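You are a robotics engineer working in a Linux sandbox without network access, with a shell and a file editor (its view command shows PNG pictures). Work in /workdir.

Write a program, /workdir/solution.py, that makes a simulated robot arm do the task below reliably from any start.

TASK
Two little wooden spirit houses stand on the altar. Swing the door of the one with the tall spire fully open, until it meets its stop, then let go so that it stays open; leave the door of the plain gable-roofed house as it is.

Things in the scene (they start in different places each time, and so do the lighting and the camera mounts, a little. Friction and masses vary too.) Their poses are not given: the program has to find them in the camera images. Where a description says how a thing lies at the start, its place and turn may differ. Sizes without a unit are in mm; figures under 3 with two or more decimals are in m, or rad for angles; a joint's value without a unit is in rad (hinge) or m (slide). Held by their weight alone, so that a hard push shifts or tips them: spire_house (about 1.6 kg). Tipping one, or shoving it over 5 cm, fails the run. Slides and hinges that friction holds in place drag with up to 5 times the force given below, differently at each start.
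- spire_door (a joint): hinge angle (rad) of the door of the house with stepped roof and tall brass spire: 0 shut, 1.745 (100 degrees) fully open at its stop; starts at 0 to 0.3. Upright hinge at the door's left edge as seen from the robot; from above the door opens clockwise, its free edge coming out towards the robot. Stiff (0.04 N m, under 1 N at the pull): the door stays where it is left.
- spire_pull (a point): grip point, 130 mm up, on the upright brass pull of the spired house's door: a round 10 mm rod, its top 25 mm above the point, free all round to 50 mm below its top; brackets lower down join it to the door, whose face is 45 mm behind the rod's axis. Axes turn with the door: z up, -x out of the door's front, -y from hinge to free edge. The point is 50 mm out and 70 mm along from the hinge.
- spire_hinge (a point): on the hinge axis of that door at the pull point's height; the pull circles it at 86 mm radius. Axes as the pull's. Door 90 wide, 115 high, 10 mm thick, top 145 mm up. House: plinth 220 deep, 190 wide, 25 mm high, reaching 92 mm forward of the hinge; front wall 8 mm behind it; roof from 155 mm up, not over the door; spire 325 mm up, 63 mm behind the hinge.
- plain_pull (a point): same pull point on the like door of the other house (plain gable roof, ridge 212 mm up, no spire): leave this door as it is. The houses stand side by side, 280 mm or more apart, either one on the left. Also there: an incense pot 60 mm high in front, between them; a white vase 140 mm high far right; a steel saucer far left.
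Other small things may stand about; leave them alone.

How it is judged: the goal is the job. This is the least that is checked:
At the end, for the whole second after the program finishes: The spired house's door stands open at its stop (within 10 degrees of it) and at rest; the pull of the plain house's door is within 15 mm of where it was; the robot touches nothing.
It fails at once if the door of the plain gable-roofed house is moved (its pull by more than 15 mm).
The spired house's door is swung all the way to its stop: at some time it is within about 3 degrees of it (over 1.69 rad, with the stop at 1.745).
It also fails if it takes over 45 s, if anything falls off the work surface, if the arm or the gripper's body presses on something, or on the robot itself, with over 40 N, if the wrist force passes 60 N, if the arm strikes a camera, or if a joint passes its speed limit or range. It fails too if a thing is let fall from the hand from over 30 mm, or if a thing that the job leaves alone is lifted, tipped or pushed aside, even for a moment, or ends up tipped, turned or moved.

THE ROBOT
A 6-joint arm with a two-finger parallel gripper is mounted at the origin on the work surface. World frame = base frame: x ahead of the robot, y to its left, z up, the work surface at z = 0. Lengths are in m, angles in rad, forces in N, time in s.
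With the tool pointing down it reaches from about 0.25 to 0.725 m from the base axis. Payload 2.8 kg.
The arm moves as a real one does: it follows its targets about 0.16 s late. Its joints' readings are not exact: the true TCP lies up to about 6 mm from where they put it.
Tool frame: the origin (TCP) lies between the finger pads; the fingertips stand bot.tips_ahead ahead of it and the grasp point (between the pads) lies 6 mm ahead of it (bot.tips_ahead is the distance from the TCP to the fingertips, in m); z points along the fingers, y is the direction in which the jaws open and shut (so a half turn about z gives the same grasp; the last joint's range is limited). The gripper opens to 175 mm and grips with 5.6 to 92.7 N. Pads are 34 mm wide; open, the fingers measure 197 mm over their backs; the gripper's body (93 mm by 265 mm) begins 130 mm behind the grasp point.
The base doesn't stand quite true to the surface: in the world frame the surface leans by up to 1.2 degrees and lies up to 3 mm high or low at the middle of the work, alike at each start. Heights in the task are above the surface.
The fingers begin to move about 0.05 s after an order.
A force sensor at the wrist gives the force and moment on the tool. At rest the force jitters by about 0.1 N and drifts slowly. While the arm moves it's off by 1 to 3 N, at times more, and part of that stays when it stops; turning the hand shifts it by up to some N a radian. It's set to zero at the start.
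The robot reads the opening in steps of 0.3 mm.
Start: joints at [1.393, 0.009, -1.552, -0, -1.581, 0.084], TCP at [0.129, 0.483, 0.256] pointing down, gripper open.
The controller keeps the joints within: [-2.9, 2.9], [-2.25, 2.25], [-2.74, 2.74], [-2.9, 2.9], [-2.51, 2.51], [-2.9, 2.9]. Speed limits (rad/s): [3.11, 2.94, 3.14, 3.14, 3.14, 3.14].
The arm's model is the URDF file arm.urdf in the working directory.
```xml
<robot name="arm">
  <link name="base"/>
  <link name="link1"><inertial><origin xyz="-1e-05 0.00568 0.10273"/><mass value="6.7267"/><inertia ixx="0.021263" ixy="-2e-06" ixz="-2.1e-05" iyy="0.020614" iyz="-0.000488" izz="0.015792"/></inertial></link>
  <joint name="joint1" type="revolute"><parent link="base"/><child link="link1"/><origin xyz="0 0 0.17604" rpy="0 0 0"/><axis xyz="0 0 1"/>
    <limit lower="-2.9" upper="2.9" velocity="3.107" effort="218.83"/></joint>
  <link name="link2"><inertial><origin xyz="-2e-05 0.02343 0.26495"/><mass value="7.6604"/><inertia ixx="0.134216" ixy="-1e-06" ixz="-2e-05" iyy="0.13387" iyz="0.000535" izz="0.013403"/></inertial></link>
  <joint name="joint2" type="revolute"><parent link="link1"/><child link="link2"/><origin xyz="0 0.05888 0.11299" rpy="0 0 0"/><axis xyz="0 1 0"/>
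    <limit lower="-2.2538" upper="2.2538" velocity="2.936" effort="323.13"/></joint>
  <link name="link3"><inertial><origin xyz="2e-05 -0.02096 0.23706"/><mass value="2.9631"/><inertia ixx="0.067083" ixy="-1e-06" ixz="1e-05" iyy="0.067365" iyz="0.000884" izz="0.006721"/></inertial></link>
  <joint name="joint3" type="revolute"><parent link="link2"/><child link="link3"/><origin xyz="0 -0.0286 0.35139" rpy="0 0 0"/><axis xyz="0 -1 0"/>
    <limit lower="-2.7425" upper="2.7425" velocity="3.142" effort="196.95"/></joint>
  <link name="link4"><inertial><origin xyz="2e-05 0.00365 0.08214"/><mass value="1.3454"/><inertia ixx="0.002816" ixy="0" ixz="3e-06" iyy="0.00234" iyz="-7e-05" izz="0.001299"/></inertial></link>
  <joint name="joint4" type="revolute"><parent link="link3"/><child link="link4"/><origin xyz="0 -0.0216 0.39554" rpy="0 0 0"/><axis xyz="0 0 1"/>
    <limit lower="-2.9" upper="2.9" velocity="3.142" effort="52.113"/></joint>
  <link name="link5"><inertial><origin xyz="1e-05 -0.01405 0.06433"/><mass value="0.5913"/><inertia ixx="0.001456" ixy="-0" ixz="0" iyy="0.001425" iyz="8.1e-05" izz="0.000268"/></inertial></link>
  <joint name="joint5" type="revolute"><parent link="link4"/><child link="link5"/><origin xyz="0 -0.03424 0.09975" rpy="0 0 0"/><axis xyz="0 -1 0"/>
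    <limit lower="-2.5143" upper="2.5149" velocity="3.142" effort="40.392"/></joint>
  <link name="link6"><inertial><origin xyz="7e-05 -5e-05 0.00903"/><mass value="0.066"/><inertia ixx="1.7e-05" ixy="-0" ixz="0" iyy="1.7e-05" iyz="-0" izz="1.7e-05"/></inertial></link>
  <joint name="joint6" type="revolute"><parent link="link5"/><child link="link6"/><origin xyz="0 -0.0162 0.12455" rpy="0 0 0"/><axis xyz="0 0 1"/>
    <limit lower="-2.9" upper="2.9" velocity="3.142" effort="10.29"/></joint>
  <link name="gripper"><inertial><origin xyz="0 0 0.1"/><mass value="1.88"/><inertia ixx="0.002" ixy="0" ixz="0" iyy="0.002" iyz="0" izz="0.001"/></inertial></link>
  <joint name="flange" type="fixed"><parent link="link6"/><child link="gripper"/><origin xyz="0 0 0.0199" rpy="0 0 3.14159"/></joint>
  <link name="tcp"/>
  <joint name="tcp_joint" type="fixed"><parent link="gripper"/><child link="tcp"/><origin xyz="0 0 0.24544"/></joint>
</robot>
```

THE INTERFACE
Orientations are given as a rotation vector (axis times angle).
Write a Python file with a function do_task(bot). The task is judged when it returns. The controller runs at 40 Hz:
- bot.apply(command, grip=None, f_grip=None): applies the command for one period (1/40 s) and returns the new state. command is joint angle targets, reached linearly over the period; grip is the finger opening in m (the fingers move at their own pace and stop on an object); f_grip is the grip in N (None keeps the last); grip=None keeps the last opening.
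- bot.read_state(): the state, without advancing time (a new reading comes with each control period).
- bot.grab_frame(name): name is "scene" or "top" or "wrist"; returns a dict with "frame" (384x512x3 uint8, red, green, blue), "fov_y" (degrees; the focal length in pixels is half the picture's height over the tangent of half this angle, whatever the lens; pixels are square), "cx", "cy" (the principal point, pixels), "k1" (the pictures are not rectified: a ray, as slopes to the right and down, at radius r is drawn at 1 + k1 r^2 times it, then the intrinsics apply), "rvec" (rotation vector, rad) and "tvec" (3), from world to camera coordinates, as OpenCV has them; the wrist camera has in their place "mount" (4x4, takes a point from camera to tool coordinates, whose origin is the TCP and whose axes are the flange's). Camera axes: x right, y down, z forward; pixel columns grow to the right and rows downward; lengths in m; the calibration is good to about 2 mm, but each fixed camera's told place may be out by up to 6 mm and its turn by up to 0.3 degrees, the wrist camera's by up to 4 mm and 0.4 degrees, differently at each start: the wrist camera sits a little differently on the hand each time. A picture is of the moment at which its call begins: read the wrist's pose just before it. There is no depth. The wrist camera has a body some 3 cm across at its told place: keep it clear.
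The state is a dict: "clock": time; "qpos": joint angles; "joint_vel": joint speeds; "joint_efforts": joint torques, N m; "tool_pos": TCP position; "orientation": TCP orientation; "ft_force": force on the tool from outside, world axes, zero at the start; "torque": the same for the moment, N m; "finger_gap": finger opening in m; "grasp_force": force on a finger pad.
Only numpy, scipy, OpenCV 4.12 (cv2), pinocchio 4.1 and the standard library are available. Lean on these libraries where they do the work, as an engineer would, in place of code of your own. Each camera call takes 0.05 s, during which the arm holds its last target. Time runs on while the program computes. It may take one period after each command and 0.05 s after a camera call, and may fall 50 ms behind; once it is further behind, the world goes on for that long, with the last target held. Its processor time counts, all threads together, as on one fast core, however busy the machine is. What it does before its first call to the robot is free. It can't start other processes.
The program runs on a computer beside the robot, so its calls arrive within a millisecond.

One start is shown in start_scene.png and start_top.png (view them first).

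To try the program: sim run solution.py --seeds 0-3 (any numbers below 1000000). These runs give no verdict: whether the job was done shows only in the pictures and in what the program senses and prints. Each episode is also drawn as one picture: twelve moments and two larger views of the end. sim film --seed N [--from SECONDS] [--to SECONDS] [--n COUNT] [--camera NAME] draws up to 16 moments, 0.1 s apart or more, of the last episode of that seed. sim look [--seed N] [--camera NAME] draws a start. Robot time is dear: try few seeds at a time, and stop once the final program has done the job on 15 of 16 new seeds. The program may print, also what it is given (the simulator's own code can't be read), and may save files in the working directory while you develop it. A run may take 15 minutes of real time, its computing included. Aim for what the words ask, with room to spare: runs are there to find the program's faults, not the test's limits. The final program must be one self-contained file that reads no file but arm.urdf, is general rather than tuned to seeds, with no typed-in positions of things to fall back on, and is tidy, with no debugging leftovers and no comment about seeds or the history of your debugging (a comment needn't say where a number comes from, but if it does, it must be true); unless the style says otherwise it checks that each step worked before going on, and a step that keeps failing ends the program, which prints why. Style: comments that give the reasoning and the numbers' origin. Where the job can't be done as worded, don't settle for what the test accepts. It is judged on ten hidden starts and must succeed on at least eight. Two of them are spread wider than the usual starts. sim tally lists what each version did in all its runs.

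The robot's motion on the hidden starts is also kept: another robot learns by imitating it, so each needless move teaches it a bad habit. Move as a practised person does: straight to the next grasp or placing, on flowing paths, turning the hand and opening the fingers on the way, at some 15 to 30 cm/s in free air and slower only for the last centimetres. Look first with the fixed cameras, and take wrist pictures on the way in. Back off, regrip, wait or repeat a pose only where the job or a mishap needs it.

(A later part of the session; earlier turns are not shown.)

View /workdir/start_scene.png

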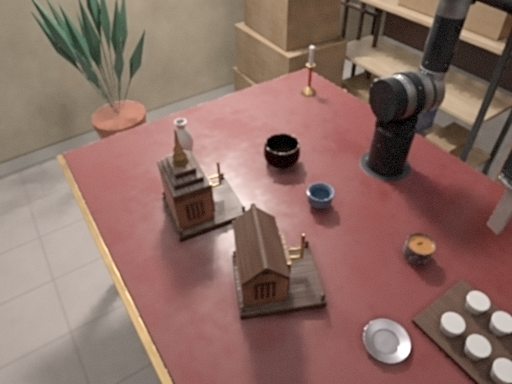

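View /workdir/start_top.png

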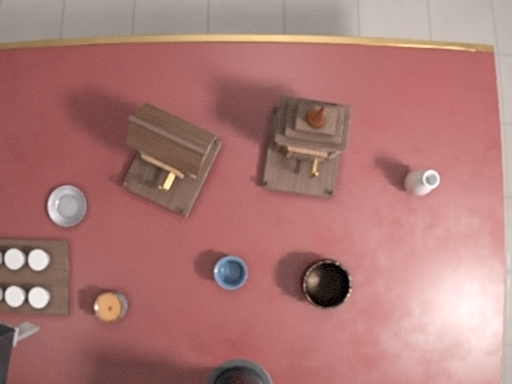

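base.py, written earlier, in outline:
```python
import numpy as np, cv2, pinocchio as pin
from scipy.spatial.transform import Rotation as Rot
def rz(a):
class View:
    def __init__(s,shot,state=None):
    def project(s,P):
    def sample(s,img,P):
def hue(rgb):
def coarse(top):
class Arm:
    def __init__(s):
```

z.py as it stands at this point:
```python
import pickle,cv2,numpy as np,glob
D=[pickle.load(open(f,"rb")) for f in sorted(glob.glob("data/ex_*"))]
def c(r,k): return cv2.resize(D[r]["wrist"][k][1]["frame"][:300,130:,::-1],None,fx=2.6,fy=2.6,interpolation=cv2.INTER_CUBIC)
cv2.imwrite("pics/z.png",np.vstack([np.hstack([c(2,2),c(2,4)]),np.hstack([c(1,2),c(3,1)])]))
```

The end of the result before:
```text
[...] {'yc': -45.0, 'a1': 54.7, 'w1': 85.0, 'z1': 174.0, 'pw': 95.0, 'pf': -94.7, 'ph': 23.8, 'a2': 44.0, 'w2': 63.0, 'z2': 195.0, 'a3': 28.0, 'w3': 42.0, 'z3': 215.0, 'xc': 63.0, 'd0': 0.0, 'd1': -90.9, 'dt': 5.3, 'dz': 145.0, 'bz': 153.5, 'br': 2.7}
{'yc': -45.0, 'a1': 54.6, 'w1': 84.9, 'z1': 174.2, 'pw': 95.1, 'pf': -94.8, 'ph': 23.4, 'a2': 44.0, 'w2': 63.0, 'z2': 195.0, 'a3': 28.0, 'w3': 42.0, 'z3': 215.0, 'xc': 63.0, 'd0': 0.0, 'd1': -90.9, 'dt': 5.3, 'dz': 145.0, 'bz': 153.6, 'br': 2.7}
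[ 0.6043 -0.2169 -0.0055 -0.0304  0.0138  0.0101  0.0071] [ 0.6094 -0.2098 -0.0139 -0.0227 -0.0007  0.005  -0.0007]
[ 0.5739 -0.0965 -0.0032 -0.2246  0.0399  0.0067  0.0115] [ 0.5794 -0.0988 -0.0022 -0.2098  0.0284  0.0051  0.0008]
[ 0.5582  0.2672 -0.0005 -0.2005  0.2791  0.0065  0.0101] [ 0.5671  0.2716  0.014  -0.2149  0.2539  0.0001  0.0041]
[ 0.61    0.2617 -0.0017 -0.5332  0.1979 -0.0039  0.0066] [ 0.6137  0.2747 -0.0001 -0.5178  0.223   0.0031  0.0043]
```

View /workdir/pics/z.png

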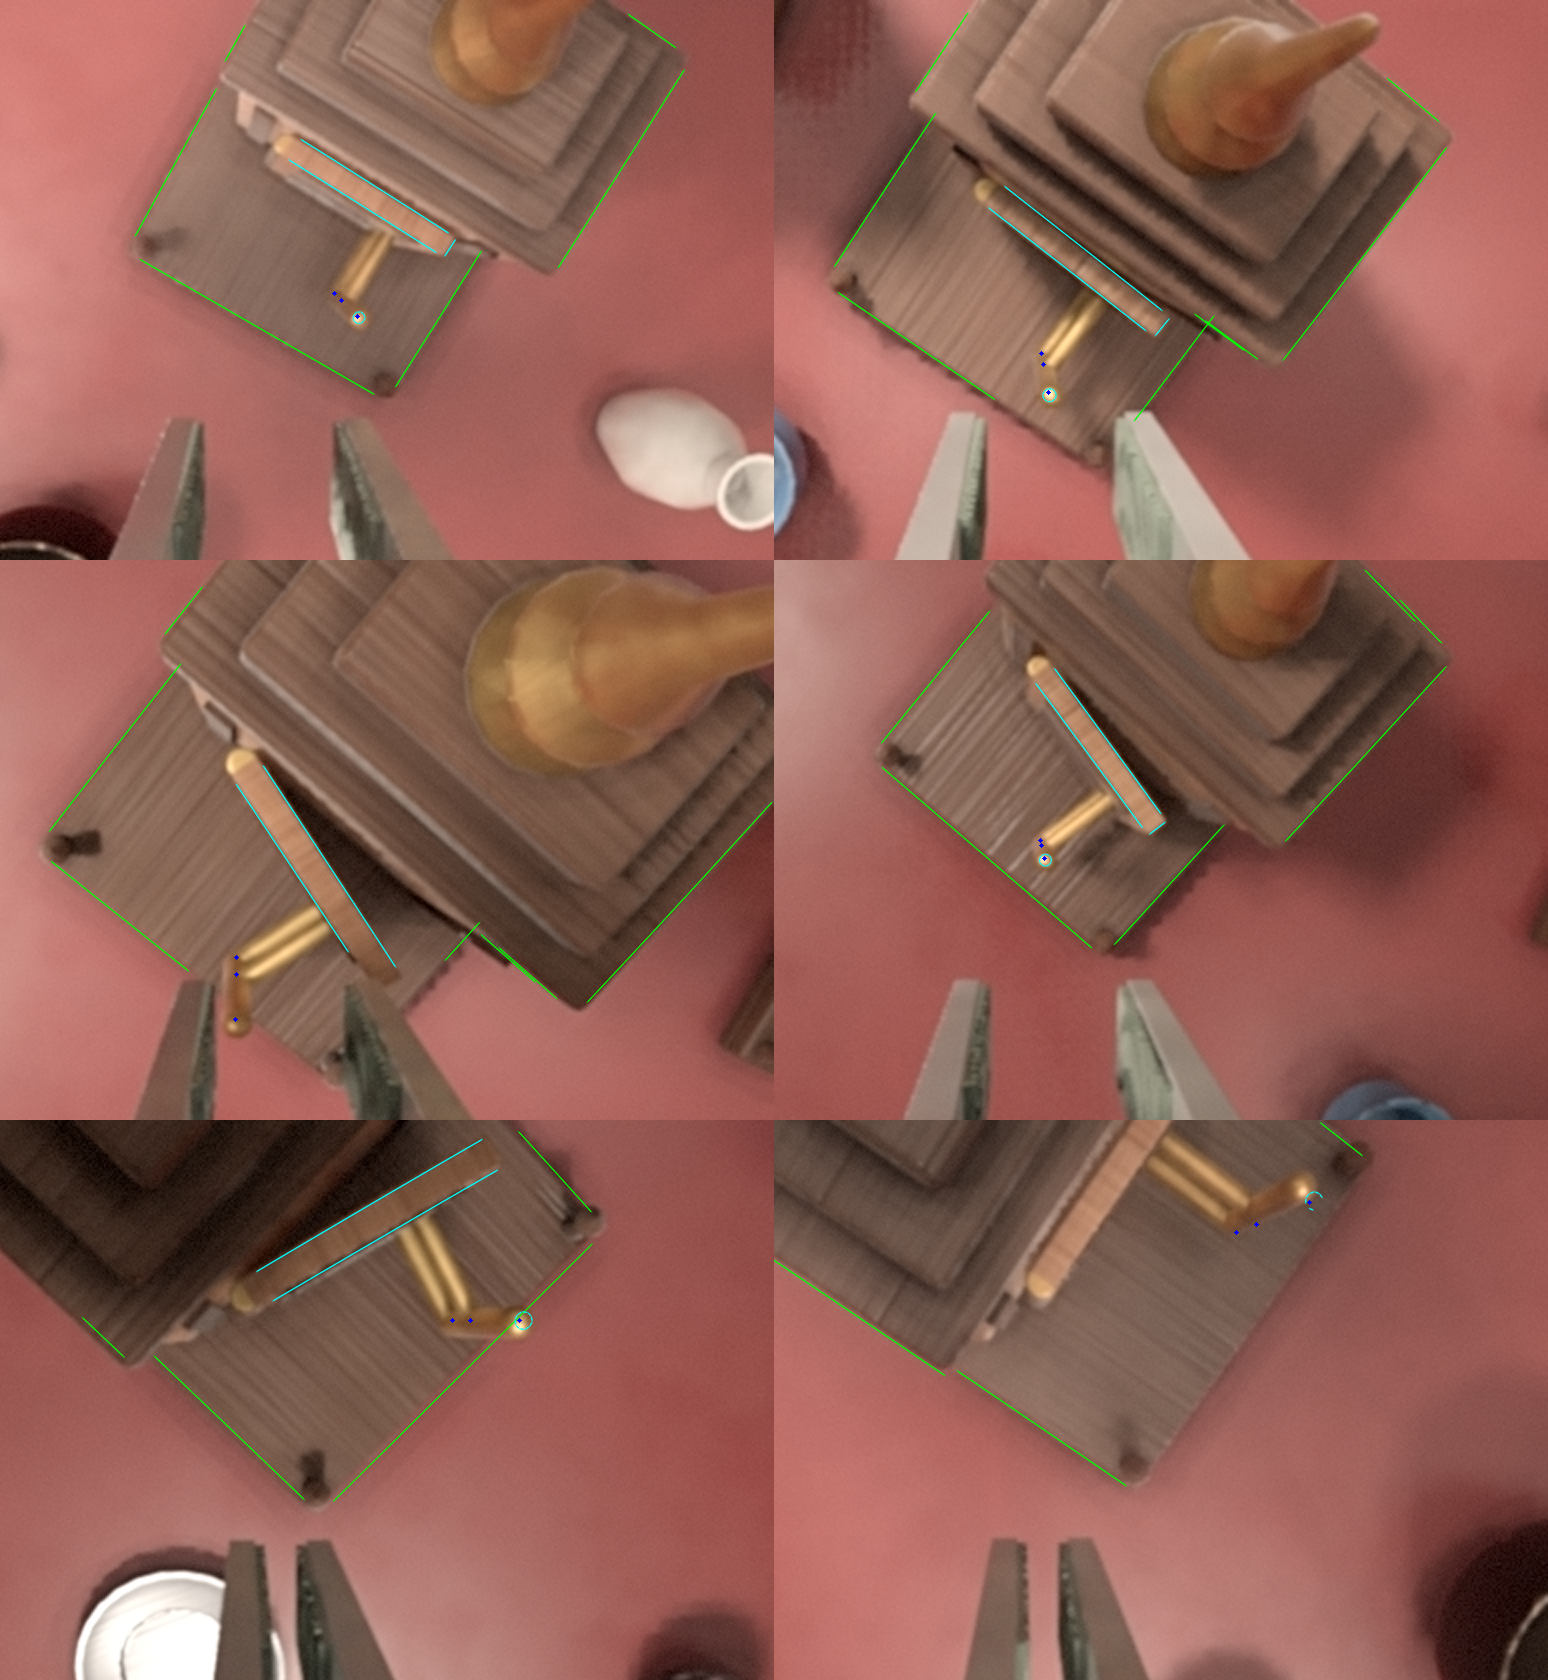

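```bash
cd /workdir; cat > z.py <<'E'
import pickle,cv2,numpy as np
from base import *
out=[]
for i in (0,1,4,7,8,12):
    d=pickle.load(open(f"data/s{i}.pkl","rb")); v=View(d["wrist"],d["state"]); k=4
    im=cv2.resize(d["wrist"]["frame"][...,::-1],None,fx=k,fy=k,interpolation=cv2.INTER_CUBIC)
    for s in(-1,1):
        P=np.array([[.017,s*.0875,-.03],[.017,s*.0875,.017],[.017,s*.0985,.017],[.017,s*.0985,-.03]])
        u=(v.project(P@v.Rt.T+v.pt)+.5)*k-.5; cv2.polylines(im,[u.astype(np.int32)],False,(0,255,0))
    out.append(np.hstack([im[190*k:310*k,20*k:140*k],im[190*k:310*k,380*k:500*k]]))
cv2.imwrite("pics/z.png",np.vstack([np.hstack(out[2*r:2*r+2]) for r in range(3)]))
E
python3 z.py
```

View /workdir/pics/z.png

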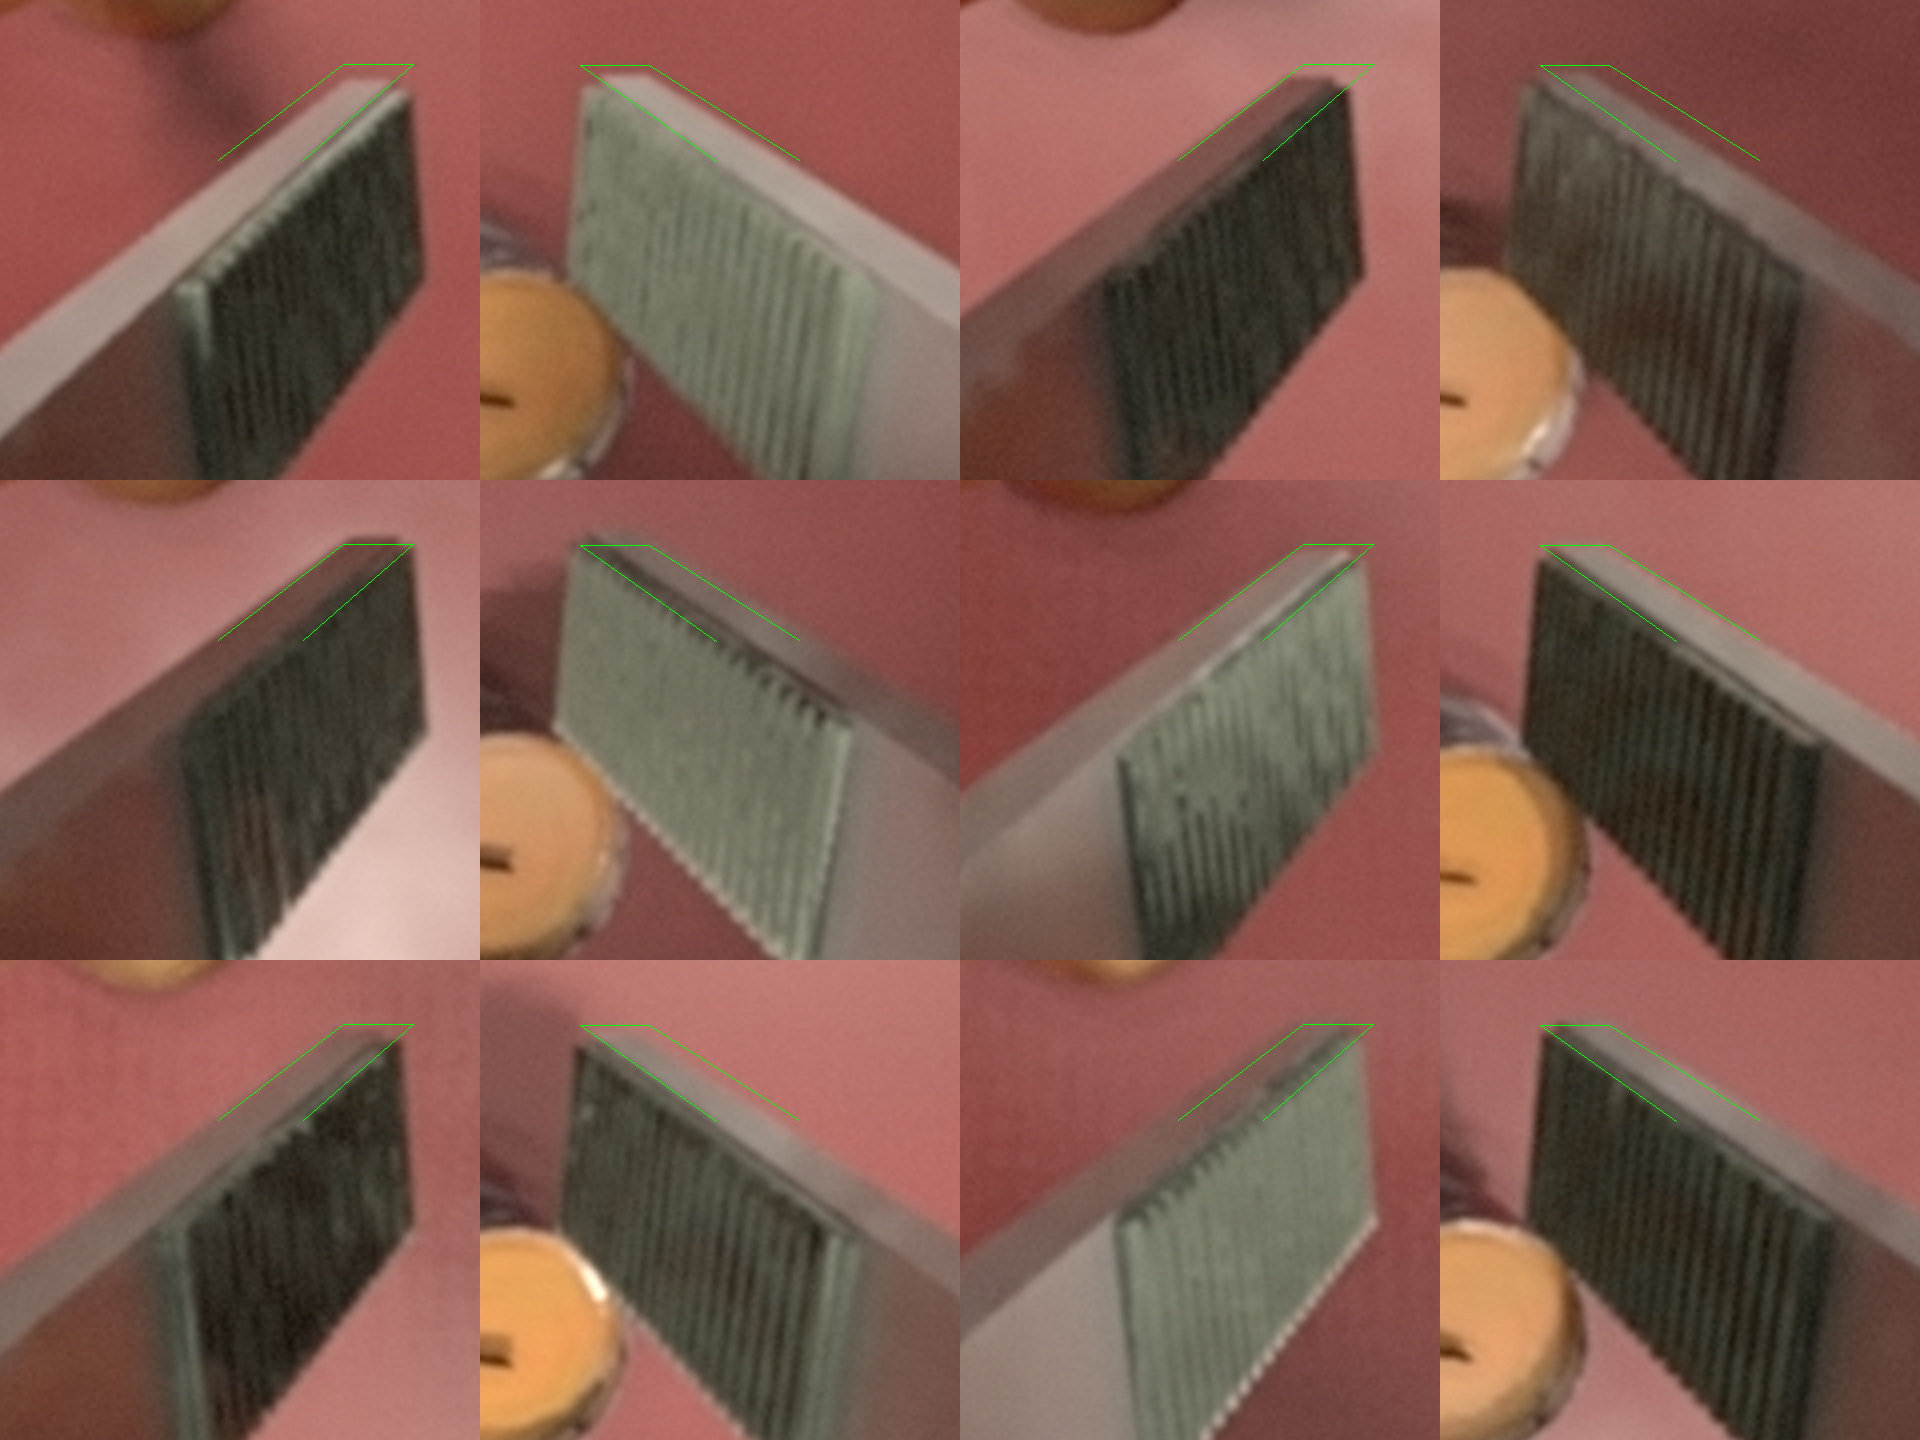

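```bash
cd /workdir; cat > solution.py <<'E'
"""Swing the door of the spired spirit house open to its stop, and let go.

1. The fixed cameras find the houses (brown wood on red cloth) and tell which has the spire.
2. The hand travels to that door's pull. Wrist pictures taken on the way in refine the aim.
3. It pinches the pull from above and turns with the door about the hinge, up to the stop.
4. A wrist picture confirms the door's angle; the hand lets go and rises, and looks once more.

Units are m, rad, N and s. The house frame has its origin on the hinge at the pull point's
height, x towards the back of the house and z up. The door frame is that, turned with the door.
"""
import cv2
import numpy as np
import pinocchio as pin
from scipy.ndimage import gaussian_filter1d
from scipy.optimize import least_squares

cv2.setNumThreads(1)    # processor time counts for all threads together

# ---------------------------------------------------------------------------- the house
# Figures are the task's, except those marked "measured", which come from camera pictures.
STOP = 1.745
PULL_HEIGHT = 0.130
PULL = np.array([-0.050, -0.070, 0.0])      # door frame
PULL_RADIUS = np.linalg.norm(PULL)
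ROD = 0.010                                 # the pull's diameter
MIDLINE = -0.045                            # the 90 mm door is centred on the house
SPIRE_X = 0.063
PLINTH_X = 0.018                            # middle of a plinth reaching from -92 to +128 mm


def block(x, depth, width, bottom, top):
    """Lower and upper corner of a box on the house's midline (heights above the surface)."""
    return [[x - depth / 2, MIDLINE - width / 2, bottom - PULL_HEIGHT],
            [x + depth / 2, MIDLINE + width / 2, top - PULL_HEIGHT]]


BLOCKS = np.array([
    block(PLINTH_X, 0.220, 0.190, 0.000, 0.025),    # plinth
    block(SPIRE_X, 0.110, 0.170, 0.155, 0.175),     # lowest roof tier (measured)
    # The other blocks only decide which edges are hidden, so rough measures will do.
    block(SPIRE_X, 0.110, 0.150, 0.025, 0.155),     # walls
    block(SPIRE_X, 0.088, 0.130, 0.175, 0.195),     # middle tier
    block(SPIRE_X, 0.056, 0.090, 0.195, 0.215),     # top tier
    block(SPIRE_X, 0.048, 0.048, 0.215, 0.260),     # the spire's bulb
    block(SPIRE_X, 0.020, 0.020, 0.260, 0.325),     # the spire's tip
])


def pieces(a, b, count):
    """The edge from a to b in short pieces, leaving out its ends, where corners are rounded."""
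    p = np.add(a, np.linspace(0.05, 0.95, count + 1)[:, None] * np.subtract(b, a))
    return np.stack([p[:-1], p[1:]], axis=1)


def level_edges(lo, hi):
    """The eight level edges of a box, in pieces."""
    c = [(lo[0], lo[1]), (hi[0], lo[1]), (hi[0], hi[1]), (lo[0], hi[1])]
    return np.concatenate([pieces((*c[i - 1], z), (*c[i], z), 7)
                           for i in range(4) for z in (lo[2], hi[2])])


HOUSE_EDGES = np.concatenate([level_edges(*BLOCKS[0]), level_edges(*BLOCKS[1])])
# The door's top face: 90 x 10 mm, 15 mm above the pull point.
DOOR_EDGES = np.concatenate([pieces((-0.005, 0, 0.015), (-0.005, -0.09, 0.015), 6),
                             pieces((0.005, 0, 0.015), (0.005, -0.09, 0.015), 6),
                             pieces((-0.005, -0.09, 0.015), (0.005, -0.09, 0.015), 1)])
EDGES = np.concatenate([HOUSE_EDGES, DOOR_EDGES])
ON_DOOR = np.arange(len(EDGES)) >= len(HOUSE_EDGES)
# Points on what is yellower than the plinth: the two brass brackets (measured: some 60 and
# 90 mm up), the upper rod, and the door's pale top face.
YELLOW_POINTS = np.concatenate([np.linspace((-0.05, -0.07, -0.07), (-0.01, -0.07, -0.07), 8),
                                np.linspace((-0.05, -0.07, -0.04), (-0.01, -0.07, -0.04), 8),
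                                np.linspace((-0.05, -0.07, -0.01), (-0.05, -0.07, 0.025), 5),
                                np.linspace((0, -0.03, 0.015), (0, -0.085, 0.015), 8)])

# A house's pose is a vector: the hinge point (3), the yaw, the door's angle, and the lean (2).
YAW, DOOR = 3, 4
# How far a fit may stray from its first guess. The fixed cameras and the joint readings are
# each out by up to 6 mm, the wrist camera by 4 mm; the surface leans by up to 0.02 rad.
POSE_SPREAD = np.array([0.015, 0.015, 0.005, 0.1, 0.1, 0.012, 0.012])

# ---------------------------------------------------------------------------- the motion
DT = 1 / 40
LAG = 0.16
# The hand points down. Turned 45 degrees from the door, its jaws lie within 10 degrees of the
# pull's direction of travel, so a pad does the pushing and friction is hardly needed. The
# gripper's 93 mm wide body then passes the spire's axis by 50 mm at the least.
HAND_TURN = np.radians(45)
# The TCP is 6 mm above the grasp point. Another 3 mm keeps the fingertips (17 mm below the
# TCP) well above the lower end of the rod's free part, 25 mm below the pull point.
TCP_ABOVE_PULL = 0.009
OPENING = 0.036         # 13 mm of play each side of the rod, and as much between finger and door
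GRIP_FORCE = 8.0        # the door drags with 0.2 N m / 86 mm = 2.3 N at the most
TRAVEL_HEIGHT = 0.27    # of the TCP: the fingertips pass 40 mm above the gable roof's ridge
CLEAR = 0.085           # this far above the grip, the fingertips are 50 mm above the rod's top
FAST, SWING, SLOW, CREEP = 0.28, 0.11, 0.07, 0.02   # speeds, m/s
ACCELERATION = 0.5
BUMP_FORCE = 12.0       # well above the 1 to 3 N, at times more, that the moving sensor is off
STOP_FORCE = 3.0        # rise of the push that means the stop; too little to shift 1.6 kg
OVERRUN = np.radians(2.5)   # aim this far (4 mm at the pull) past where the stop is seen to be
AT_STOP = STOP - np.radians(2)


class Failure(Exception):
    """A step did not work."""


def rot_z(angle):
    return pin.rpy.rotate("z", float(angle))


def house_rotation(pose):
    return pin.exp3(np.array([pose[5], pose[6], 0.0])) @ rot_z(pose[YAW])


def house_to_world(pose, points):
    return points @ house_rotation(pose).T + pose[:3]


def door_to_world(pose, points, angle):
    return house_to_world(pose, points @ rot_z(-angle).T)      # the door opens clockwise


def edges_in_house(pose):
    return np.concatenate([HOUSE_EDGES, DOOR_EDGES @ rot_z(-pose[DOOR]).T])


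# ---------------------------------------------------------------------------- seeing
class View:
    """One picture and the camera that took it. A wrist picture needs the arm's state too."""

    def __init__(self, shot, state=None, mount_shift=np.zeros(3)):
        self.rgb = cv2.GaussianBlur(shot["frame"].astype(np.float32), (0, 0), 0.7)
        self.size = np.array(self.rgb.shape[1::-1])
        self.focal = self.size[1] / 2 / np.tan(np.radians(shot["fov_y"]) / 2)
        self.centre = np.array([shot["cx"], shot["cy"]])
        self.k1 = shot["k1"]
        self.state = state
        if state is None:
            self.axes = pin.exp3(np.array(shot["rvec"])).T
            self.eye = -self.axes @ shot["tvec"]
        else:
            mount = np.array(shot["mount"])
            self.tool_axes = pin.exp3(np.array(state["orientation"]))
            self.axes = self.tool_axes @ mount[:3, :3]
            self.eye = self.tool_to_world(mount[:3, 3] + mount_shift)
        r, g, b = cv2.split(self.rgb)
        # The cloth has as much green as blue, in sun or shade; wood and brass have more.
        self.yellow = g - b
        self.log_brightness = np.log((r + g + b) / 3 + 10)

    def tool_to_world(self, points):
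        return points @ self.tool_axes.T + self.state["tool_pos"]

    def project(self, points):
        p = (points - self.eye) @ self.axes
        slope = p[..., :2] / p[..., 2:]
        return self.centre + self.focal * slope * (1 + self.k1 * (slope ** 2).sum(-1)[..., None])

    def sample(self, image, points):
        """The image's values at a 2-D array of world points."""
        return cv2.remap(image, self.project(points).astype(np.float32), None, cv2.INTER_LINEAR)

    def shows(self, points):
        """Which world points are in the picture, and not behind the robot's own hand."""
        uv = self.project(points)
        seen = ((uv > 8) & (uv < self.size - 8)).all(-1)
        if self.state is not None:
            # With the jaws nearly shut, the hand fills a wedge from the fingertips downwards.
            tip = self.project(self.tool_to_world(np.array([0.017, 0.0, 0.017])))
            du, dv = np.abs(uv[..., 0] - tip[0]), uv[..., 1] - tip[1]
            seen &= (dv < -5) | ((du > 70 + 0.6 * dv) & (dv < 80))
        return seen


def find_edges(image, uv, reach):
    """Look `reach` pixels to each side of the projected pieces uv for the strongest step.

    Returns the points found, the pieces' normals, and the steps' slopes (0 where none is found).
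    Averaging along each piece subdues wood grain and noise.
    """
    along = uv[:, 1] - uv[:, 0]
    normal = along[:, ::-1] * [1, -1] / np.linalg.norm(along, axis=1, keepdims=True)
    across = np.arange(-reach - 0.5, reach + 0.6, 0.5)
    grid = (uv[:, 0, None, None] + np.linspace(0, 1, 7)[:, None, None] * along[:, None, None]
            + across[:, None] * normal[:, None, None]).astype(np.float32)
    profile = cv2.remap(image, grid.reshape(len(uv), -1, 2), None, cv2.INTER_LINEAR)
    profile = profile.reshape(len(uv), 7, len(across), -1).mean(1)
    slope = np.linalg.norm(profile[:, 2:] - profile[:, :-2], axis=-1)
    across = across[1:-1]
    best = (slope * np.exp(-0.5 * (across / reach) ** 2)).argmax(1)     # prefer the nearer step
    inner = np.clip(best, 1, len(across) - 2)
    before, peak, after = (slope[np.arange(len(uv)), inner + k] for k in (-1, 0, 1))
    vertex = 0.5 * (before - after) / np.minimum(before - 2 * peak + after, -1e-6)
    offset = across[inner] + 0.5 * np.clip(vertex, -1, 1)
    return uv.mean(1) + offset[:, None] * normal, normal, peak * (best == inner)


def meets_house(eye, points, within):
    """Which rays from eye through the points meet a block within that share of the way."""
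    t = (BLOCKS[None] - eye) / (points - eye)[:, None, None]
    enter, leave = t.min(2).max(-1), t.max(2).min(-1)
    return ((enter < leave) & (enter < within)).any(1)


def match_house(view, pose, reach, with_door):
    """Match the model's edges to the picture: (which pieces, points, normals, weights).

    Of the house, only the outline against the cloth is used, and by colour alone, because
    shadows and grain make false edges everywhere else. The door's top also uses brightness.
    """
    edges = edges_in_house(pose)
    middle = edges.mean(1)
    eye = (view.eye - pose[:3]) @ house_rotation(pose)
    aside = np.cross(middle - eye, edges[:, 1] - edges[:, 0])
    aside *= 0.003 / np.linalg.norm(aside, axis=1, keepdims=True)
    outline = ~(meets_house(eye, middle + aside, np.inf) & meets_house(eye, middle - aside, np.inf))
    seen = ~meets_house(eye, middle, 0.995) & view.shows(house_to_world(pose, middle))
    colour = view.yellow / 12       # both channels scaled so that a usual step is about 1
    searches = [(seen & outline & ~ON_DOOR, colour)]
    if with_door:
        searches.append((seen & ON_DOOR, np.dstack([colour / 2, view.log_brightness / 0.3])))
    found = [(np.flatnonzero(chosen),
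              *find_edges(image, view.project(house_to_world(pose, edges[chosen])), reach))
             for chosen, image in searches if chosen.any()]
    if not found:
        raise Failure("the house is out of the camera's sight")
    index, points, normals, slopes = map(np.concatenate, zip(*found))
    return index, points, normals, np.minimum(slopes / 0.2, 1) * (slopes > 0.05)


def fit_house(view, guess, reaches, with_door=False, spread=POSE_SPREAD):
    """Fit the pose to a picture, narrowing the search. Also returns the share of edges that fit."""
    pose = guess
    for reach in reaches:
        index, points, normals, weights = match_house(view, pose, reach, with_door)

        def misses(p):
            uv = view.project(house_to_world(p, edges_in_house(p)[index].mean(1)))
            return ((uv - points) * normals).sum(1)

        pose = least_squares(lambda p: np.r_[weights * misses(p), (p - guess) / spread], pose,
                             loss="cauchy", f_scale=max(0.6, reach / 4), x_scale=spread,
                             max_nfev=4).x
    return pose, np.mean((np.abs(misses(pose)) < 1.5) & (weights > 0))


def scan_door(view, pose, lowest, highest):
    """The pose with the door at the angle that best lays its yellow parts on the picture's."""
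    angles = np.arange(lowest, highest, 0.01)
    points = np.array([door_to_world(pose, YELLOW_POINTS, a) for a in angles])
    pose = pose.copy()
    pose[DOOR] = angles[view.sample(view.yellow, points).mean(1).argmax()]
    return pose


def house_sized_things(top):
    """Rough poses of up to three plinth-sized wooden things in the top picture."""
    r, g, b = cv2.split(top.rgb)
    hue = np.degrees(np.arctan2(np.sqrt(3) * (g - b), 2 * r - g - b))
    hue -= np.median(hue)       # most of the picture is cloth; wood is 15 to 25 degrees yellower
    wood = ((hue > 9) & (hue < 50)).astype(np.float32)

    # Redraw it as a plan of all that the arm can reach, at a height between plinth and roof.
    cell = 0.006
    x, y = np.meshgrid(np.arange(0.1, 1.1, cell), np.arange(-0.75, 0.75, cell), indexing="ij")
    ground = np.dstack([x, y, np.full_like(x, 0.06)])
    # What is out of the picture counts as wood, so that a thing cut by its border scores low.
    plan = np.where(top.shows(ground), top.sample(wood, ground), np.float32(1))

    # Score = share of wood under the plinth, less that in a 30 mm band round it. The door
    # faces the robot, which rules out the plinth's quarter and half turns.
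    u, v = np.mgrid[-30:31, -30:31] * cell
    yaws = np.radians(np.arange(-54, 55, 6))
    scores = []
    for yaw in yaws:
        outside = np.maximum(np.abs(u * np.cos(yaw) + v * np.sin(yaw)) - 0.113,
                             np.abs(v * np.cos(yaw) - u * np.sin(yaw)) - 0.095)
        under, band = outside < 0, (outside >= 0) & (outside < 0.03)
        scores.append(cv2.filter2D(plan, -1, under / under.sum() - band / band.sum()))
    scores = np.array(scores)

    poses = []
    while len(poses) < 3 and scores.max() > 0.45:
        k, i, j = np.unravel_index(scores.argmax(), scores.shape)
        # The roof's parallax draws the best match some 4 mm behind the plinth's middle.
        hinge = [x[i, j], y[i, j], PULL_HEIGHT] - rot_z(yaws[k]) @ [PLINTH_X + 0.004, MIDLINE, 0]
        poses.append(np.r_[hinge, yaws[k], 0, 0, 0])
        scores[:, np.hypot(x - x[i, j], y - y[i, j]) < 0.2] = 0     # houses are 280 mm apart
    return poses


def spire_evidence(view, pose):
    """How much yellower the place of the spire's bulb is than the roof round it."""
    turn = np.linspace(0, 2 * np.pi, 24, endpoint=False)

    def yellowness(radius_x, radius_y, height):
        ring = np.c_[SPIRE_X + radius_x * np.cos(turn), MIDLINE + radius_y * np.sin(turn),
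                     np.full_like(turn, height - PULL_HEIGHT)]
        rgb = view.sample(view.rgb, house_to_world(pose, ring[None]))[0]
        return np.median((rgb[:, 1] - rgb[:, 2]) / (rgb.sum(1) + 1))

    return yellowness(0.010, 0.010, 0.240) - yellowness(0.040, 0.065, 0.180)


def find_spired_house(top, scene):
    """The spired house's pose from the fixed cameras, good to about 10 mm."""
    # From straight above neither height nor lean can be told, so they are held at zero.
    upright = POSE_SPREAD * [1, 1, 0.05, 2, 1, 0.05, 0.05]
    poses = [fit_house(top, p, (8, 5, 3), spread=upright)[0] for p in house_sized_things(top)]
    if not poses:
        raise Failure("no house is to be seen")
    evidence = np.array([spire_evidence(top, p) + spire_evidence(scene, p) for p in poses])
    best = evidence.argmax()
    # Moving the wrong door can't be undone, so the spire must stand out clearly.
    if evidence[best] - np.delete(evidence, best).max(initial=0) < 0.025:
        raise Failure(f"can't tell which house has the spire (evidence {evidence.round(3)})")
    return scan_door(top, poses[best], 0.0, 0.45)


def refine_from_wrist(view, guess, door_range):
    """House and door from a wrist picture, or None if the model does not fit it."""
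    # The first search spans 20 pixels: at this range, the 15 mm that the guess may be out.
    pose, _ = fit_house(view, guess, (20, 10, 5))
    pose, share = fit_house(view, scan_door(view, pose, *door_range), (3, 3), with_door=True)
    return pose if share > 0.5 else None


def wrist_mount_shift(view, tips_ahead):
    """How far the wrist camera is from its told place, from where it sees the open fingers.

    Left in, this error would put the centre of the swing beside the hinge.
    """
    gap = view.state["finger_gap"] / 2
    back, root = gap + 0.011, tips_ahead - 0.035    # fingers are 11 mm thick; pads 34 mm wide
    edges = np.concatenate([
        pieces(np.multiply(a, (1, side, 1)), np.multiply(b, (1, side, 1)), 4)
        for side in (-1, 1)
        for a, b in (((0.017, gap, tips_ahead), (-0.017, gap, tips_ahead)),     # the pad's end
                     ((-0.017, gap, tips_ahead), (-0.017, gap, root)),          # its far side
                     ((0.017, back, tips_ahead), (0.017, back, root)))])        # the finger's back
    redness = (view.rgb[..., 0] - view.rgb[..., 1]) / 30    # grey and green against red cloth
    shift = np.zeros(3)
    for reach in (8, 4):
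        points, normals, slopes = find_edges(
            redness, view.project(view.tool_to_world(edges - shift)), reach)

        def misses(s):
            uv = view.project(view.tool_to_world(edges.mean(1) - s))
            return np.r_[((uv - points) * normals).sum(1) * (slopes > 0.05), s / 0.003]

        shift = least_squares(misses, shift, loss="cauchy", x_scale=0.003, max_nfev=8).x
    # It is told to 4 mm and 0.4 degrees (2 mm at the fingers); much more is a false match.
    return shift if np.linalg.norm(shift) < 0.007 else np.zeros(3)


# ---------------------------------------------------------------------------- moving
# A hand pose is a vector: the TCP (3) and the heading of the tool's x axis; the hand points down.
def hand_at_pull(pose, angle):
    """The hand pose that holds the pull when the door stands at the given angle."""
    tcp = door_to_world(pose, PULL, angle) + [0, 0, TCP_ABOVE_PULL]
    return np.r_[tcp, pose[YAW] - angle + HAND_TURN]


def raised(hand, height):
    return hand + [0, 0, height, 0]


def timed(path, limits):
    """Resample a dense path at the control rate, from rest to rest, within the speed limits."""
    steps = np.linalg.norm(np.diff(path[:, :3], axis=0), axis=1)
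    speed = np.array(np.broadcast_to(limits, len(path)), dtype=float)
    speed[[0, -1]] = 0
    for i, step in enumerate(steps):
        speed[i + 1] = min(speed[i + 1], np.sqrt(speed[i] ** 2 + 2 * ACCELERATION * step))
    for i, step in reversed(list(enumerate(steps))):
        speed[i] = min(speed[i], np.sqrt(speed[i + 1] ** 2 + 2 * ACCELERATION * step))
    times = np.r_[0, np.cumsum(2 * steps / (speed[1:] + speed[:-1] + 1e-9))]
    ticks = np.arange(-2 * DT, times[-1] + 3 * DT, DT)
    samples = np.column_stack([np.interp(ticks, times, column) for column in path.T])
    return gaussian_filter1d(samples, 1.5, axis=0, mode="nearest")     # rounds off the jerks


def approach_path(start, goal):
    """Across at travel height, then round a bend into a straight descent onto the pull."""
    corner = np.r_[goal[:2], TRAVEL_HEIGHT, goal[3]]
    bend_start = corner + (start - corner) * min(0.09 / np.linalg.norm((start - corner)[:3]), 0.5)
    bend_start[3] = goal[3]
    bend_end = raised(goal, 0.055)      # the fingertips are still 20 mm above the rod here
    u = np.linspace(0, 1, 80, endpoint=False)[:, None]
    across = start + u * (bend_start - start)
    across[:, 3:] = start[3] + (3 * u ** 2 - 2 * u ** 3) * (goal[3] - start[3])
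    bend = (1 - u) ** 2 * bend_start + 2 * u * (1 - u) * corner + u ** 2 * bend_end
    path = np.concatenate([across, bend, np.linspace(bend_end, goal, 40)])
    return timed(path, np.r_[np.full(80, FAST), np.linspace(0.2, 0.1, 80),
                             np.linspace(0.1, SLOW, 40)])


class Robot:
    """The arm, commanded in hand poses, and its wrist camera."""

    def __init__(self, bot):
        self.model = pin.buildModelFromUrdf("arm.urdf")
        self.data = self.model.createData()
        self.tcp = self.model.getFrameId("tcp")
        self.bot = bot
        self.state = bot.read_state()
        self.q = np.array(self.state["qpos"])
        self.target = self.hand()
        self.mount_shift = np.zeros(3)

    def hand(self):
        """The hand pose that the joints report."""
        x_axis = pin.exp3(np.array(self.state["orientation"]))[:, 0]
        return np.r_[self.state["tool_pos"], np.arctan2(x_axis[1], x_axis[0])]

    def force(self):
        return np.array(self.state["ft_force"])

    def solve(self, hand, q):
        """Joint angles for a hand pose, by damped Newton steps from the nearby angles q."""
        axes = rot_z(hand[3]) @ np.diag([1.0, -1.0, -1.0])
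        for _ in range(30):
            jacobian = pin.computeFrameJacobian(self.model, self.data, q, self.tcp,
                                                pin.LOCAL_WORLD_ALIGNED)
            now = pin.updateFramePlacement(self.model, self.data, self.tcp)
            error = np.r_[hand[:3] - now.translation, pin.log3(axes @ now.rotation.T)]
            if np.linalg.norm(error) < 1e-5:
                if (np.abs(q) < self.model.upperPositionLimit - 0.05).all():
                    return q
                break
            q = q + np.linalg.solve(jacobian.T @ jacobian + 1e-5 * np.eye(6), jacobian.T @ error)
        raise Failure(f"the hand can't reach {hand.round(3)}")

    def command(self, hand, grip=None):
        """Aim at a hand pose for one control period."""
        self.q = self.solve(hand, self.q)
        self.target = hand
        self.state = self.bot.apply(self.q, grip, GRIP_FORCE)

    def hold(self, seconds, grip=None):
        for _ in range(round(seconds / DT)):
            self.command(self.target, grip)

    def move(self, goal, speed):
        for hand in timed(np.linspace(self.target, goal, 40), speed):
            self.command(hand)

    def look(self):
        self.state = self.bot.read_state()
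        return View(self.bot.grab_frame("wrist"), self.state, self.mount_shift)


# ---------------------------------------------------------------------------- the job
def reach_for_pull(robot, pose, door_range):
    """Bring the open fingers round the pull, steering by wrist pictures. Returns the pose."""
    goal = hand_at_pull(pose, pose[DOOR])
    plan = approach_path(robot.target, goal)
    # One picture as the house comes into view, and one low in the bend.
    to_go = np.linalg.norm(plan[:, :3] - goal[:3], axis=1)
    picture_ticks = [max(np.argmax(to_go < distance), 1) for distance in (0.135, 0.085)]
    confirmed = False
    steer = np.zeros((2, 4))
    usual_force = robot.force()

    for tick, hand in enumerate(plan):
        # Two lags in series blend in each correction, without a jerk, within about 0.4 s.
        steer[0] += 0.3 * (hand_at_pull(pose, pose[DOOR]) - goal - steer[0])
        steer[1] += 0.3 * (steer[0] - steer[1])
        robot.command(hand + steer[1], OPENING)
        if tick in picture_ticks:
            seen = refine_from_wrist(robot.look(), pose, door_range)
            if seen is not None:
                pose, confirmed = seen, True
        if tick == picture_ticks[-1] and not confirmed:
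            raise Failure("the wrist pictures don't show the house where it was expected")
        if np.linalg.norm(robot.force() - usual_force) > BUMP_FORCE:
            raise Failure("the hand bumped into something on its way to the pull")
        usual_force += 0.05 * (robot.force() - usual_force)     # follows the sensor's drift
    return pose


def grip_pull(robot):
    """Shut the fingers as the lagging arm arrives, and check that the rod is between them."""
    robot.hold(LAG / 2)
    for _ in range(round(1.0 / DT)):
        robot.hold(DT, grip=0.0)
        if robot.state["grasp_force"] > GRIP_FORCE / 2 and holds_pull(robot):
            return
    raise Failure(f"the fingers missed the pull (gap {robot.state['finger_gap'] * 1000:.1f} mm)")


def holds_pull(robot):
    return abs(robot.state["finger_gap"] - ROD) < 0.003


def swing_to_stop(robot, pose):
    """Turn with the door, slowly at the last, until the stop is felt or must have been met."""
    slow_from = STOP - np.radians(5)
    angles = np.linspace(pose[DOOR], STOP + OVERRUN, 150)
    path = np.array([hand_at_pull(pose, a) for a in angles])
    path += (robot.target - path[0]) * np.linspace(1, 0, len(path))[:, None]
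    pushes = []
    for hand in timed(path, np.where(angles < slow_from, SWING, CREEP)):
        robot.command(hand)
        if not holds_pull(robot):
            raise Failure("the pull slipped out of the fingers")
        angle = pose[YAW] + HAND_TURN - robot.hand()[3]
        travel = rot_z(pose[YAW] - angle) @ np.cross(PULL, [0, 0, 1]) / PULL_RADIUS
        pushes.append(-robot.force() @ travel)
        # The sensor's zero moves as the hand turns, so compare with the half second before.
        rise = np.mean(pushes[-3:]) - np.median(pushes[-24:])
        if rise > BUMP_FORCE and angle < slow_from:
            raise Failure(f"the door jammed at {angle:.2f} rad")
        if rise > STOP_FORCE and angle >= slow_from:
            # The target is ahead of the lagging arm: take it back, so as not to shove the house.
            robot.command(hand_at_pull(pose, angle))
            break
    robot.hold(LAG)


def let_go(robot):
    """Open the fingers and rise straight off the rod."""
    for _ in range(round(1.0 / DT)):
        robot.hold(DT, OPENING)
        if robot.state["finger_gap"] > 2 * ROD:
            break
    else:
        raise Failure("the fingers did not open")
    robot.move(raised(robot.target, CLEAR), 0.15)
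    robot.hold(LAG)


def do_task(bot):
    robot = Robot(bot)
    top, scene, fingers = View(bot.grab_frame("top")), View(bot.grab_frame("scene")), robot.look()
    robot.mount_shift = wrist_mount_shift(fingers, bot.tips_ahead)
    pose = find_spired_house(top, scene)
    pose = reach_for_pull(robot, pose, (0.0, 0.45))
    grip_pull(robot)
    swing_to_stop(robot, pose)
    let_go(robot)
    pose = refine_from_wrist(robot.look(), pose, (0, STOP + .1))
    print(pose)
E
cat > t.py <<'E'
import pickle,time,glob,numpy as np, solution as S
np.set_printoptions(precision=4,suppress=True,linewidth=200)
up=S.POSE_SPREAD * [1, 1, 0.05, 2, 1, 0.05, 0.05]; sh=[]
for i in range(16):
    d=pickle.load(open(f"data/s{i}.pkl","rb")); t=time.process_time(); top,sc=S.View(d["top"]),S.View(d["scene"])
    s=S.wrist_mount_shift(S.View(d["wrist"],d["state"]),.017); p=S.find_spired_house(top,sc); t=time.process_time()-t; sh.append(s)
    F=[S.fit_house(top,q,(8,5,3),spread=up) for q in S.house_sized_things(top)]
    print(i,round(t,2),s*1000,p[:5],[np.round([f,S.spire_evidence(top,q),S.spire_evidence(sc,q)],3).tolist() for q,f in F])
print(np.mean(sh,0)*1000,np.std(sh,0)*1000)
for f,i in zip(sorted(glob.glob("data/ex_*")),(1,3,0,2)):
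    x=pickle.load(open(f,"rb")); p0=S.find_spired_house(S.View(x["top"]),S.View(x["scene"])); print("top",p0)
    for st,s in x["wrist"][1:]:
        t=time.process_time(); p=S.refine_from_wrist(S.View(s,st,sh[i]),p0,(0,.45)); print(p,round(time.process_time()-t,3))
E
OMP_NUM_THREADS=1 python3 t.py
```

```text
0 0.18 [ 1.3955 -0.0114  1.6827] [ 0.567   0.2753  0.13   -0.211   0.28  ] [[1.0, 0.063, 0.05], [0.78, -0.002, -0.008]]
1 0.15 [0.7685 3.513  1.7167] [ 0.606  -0.2067  0.13   -0.0303  0.    ] [[1.0, 0.06, 0.01], [0.878, -0.0, -0.003], [0.0, 0.0, 0.0]]
2 0.15 [ 2.2306 -0.5045  0.1857] [ 0.6212  0.2713  0.13   -0.5421  0.21  ] [[0.812, -0.004, -0.01], [0.97, 0.059, 0.054], [0.37, -0.004, 0.0]]
3 0.1 [-0.5898  0.4759  2.3784] [ 0.5788 -0.0984  0.13   -0.2212  0.    ] [[1.0, 0.057, 0.047], [0.792, -0.003, -0.011], [0.242, -0.004, -0.003]]
4 0.09 [-1.5993  0.7597 -2.2678] [ 0.6132  0.2524  0.13   -0.1579  0.11  ] [[1.0, 0.061, 0.062], [0.771, 0.014, -0.008], [0.0, 0.0, 0.0]]
5 0.1 [-3.4088 -0.322  -0.4681] [ 0.6797 -0.0759  0.13   -0.3755  0.26  ] [[1.0, 0.05, 0.038], [0.8, -0.002, -0.003], [0.568, -0.005, 0.001]]
6 0.1 [-0.7073 -0.1387  3.9457] [ 0.6195  0.2477  0.13   -0.1984  0.    ] [[1.0, 0.047, 0.049], [0.643, 0.011, -0.001], [0.429, -0.018, -0.0]]
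7 0.1 [-0.1525  1.0856  1.8066] [ 0.5871 -0.0136  0.13    0.0644  0.08  ] [[1.0, 0.057, 0.048], [0.75, -0.005, 0.002], [0.484, -0.027, -0.004]]
8 0.1 [1.0133 1.7653 1.9935] [0.569  0.3249 0.13   0.2096 0.1   ] [[1.0, 0.055, 0.023], [0.595, -0.002, -0.002], [0.0, -0.007, 0.001]]
9 0.13 [-1.014  -1.1813  1.8168] [ 0.6835 -0.1061  0.13    0.5573  0.08  ] [[1.0, 0.053, 0.056], [0.78, -0.002, -0.004], [0.276, 0.007, 0.001]]
10 0.13 [ 1.166   3.5271 -1.0848] [ 0.6419  0.238   0.13   -0.3456  0.26  ] [[0.941, 0.063, 0.059], [0.771, -0.002, -0.021], [0.0, 0.0, 0.0]]
11 0.13 [ 2.6316 -1.1617 -0.2724] [0.5054 0.3065 0.13   0.1047 0.25  ] [[0.75, -0.001, -0.005], [0.412, 0.06, 0.074], [0.5, -0.019, -0.009]]
12 0.1 [-1.4214  0.9691  3.489 ] [ 0.6715 -0.1469  0.13    0.0746  0.18  ] [[0.854, -0.002, -0.006], [0.98, 0.055, 0.069], [0.5, -0.006, 0.001]]
13 0.12 [-0.7576 -1.9902  2.645 ] [ 0.6141  0.0167  0.13   -0.2914  0.26  ] [[1.0, 0.047, 0.053], [0.853, -0.005, -0.005], [0.0, 0.0, 0.0]]
14 0.14 [ 1.3193 -0.2881  1.0921] [ 0.6889 -0.0495  0.13    0.2763  0.1   ] [[1.0, 0.072, 0.052], [0.75, -0.003, -0.003], [0.233, -0.003, -0.0]]
15 0.12 [-0.1952  4.281   3.4402] [ 0.637   0.3099  0.13   -0.491   0.3   ] [[0.708, -0.001, -0.006], [0.971, 0.047, 0.058], [0.143, -0.005, -0.0]]
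[0.0424 0.6737 1.3812] [1.5257 1.7509 1.6931]
top [ 0.606  -0.2067  0.13   -0.0303  0.      0.     -0.    ]
[ 0.6044 -0.2215  0.1338 -0.0289  0.0128 -0.0025 -0.0021] 0.036
None 0.026
[ 0.6068 -0.2212  0.1232 -0.0293  0.0044  0.0111  0.0183] 0.032
[ 0.6058 -0.2198  0.1261 -0.0119  0.      0.0034  0.0034] 0.019
None 0.016
top [ 0.5788 -0.0984  0.13   -0.2212  0.      0.      0.    ]
[ 0.5729 -0.0974  0.1295 -0.2321  0.0262  0.0042 -0.0011] 0.02
[ 0.5735 -0.0968  0.1254 -0.2218  0.0243  0.0076  0.0191] 0.017
None 0.017
[ 0.5725 -0.0977  0.1275 -0.2046  0.03    0.0084  0.0069] 0.017
None 0.016
top [ 0.567   0.2753  0.13   -0.211   0.28    0.      0.    ]
[ 0.5586  0.2676  0.1272 -0.2022  0.2208  0.0023  0.0049] 0.02
None 0.019
None 0.015
None 0.018
None 0.017
top [ 0.6212  0.2713  0.13   -0.5421  0.21    0.      0.    ]
[ 0.619   0.2756  0.1298 -0.5352 -0.0051 -0.0029 -0.0051] 0.018
None 0.017
None 0.017
None 0.016
None 0.018
```

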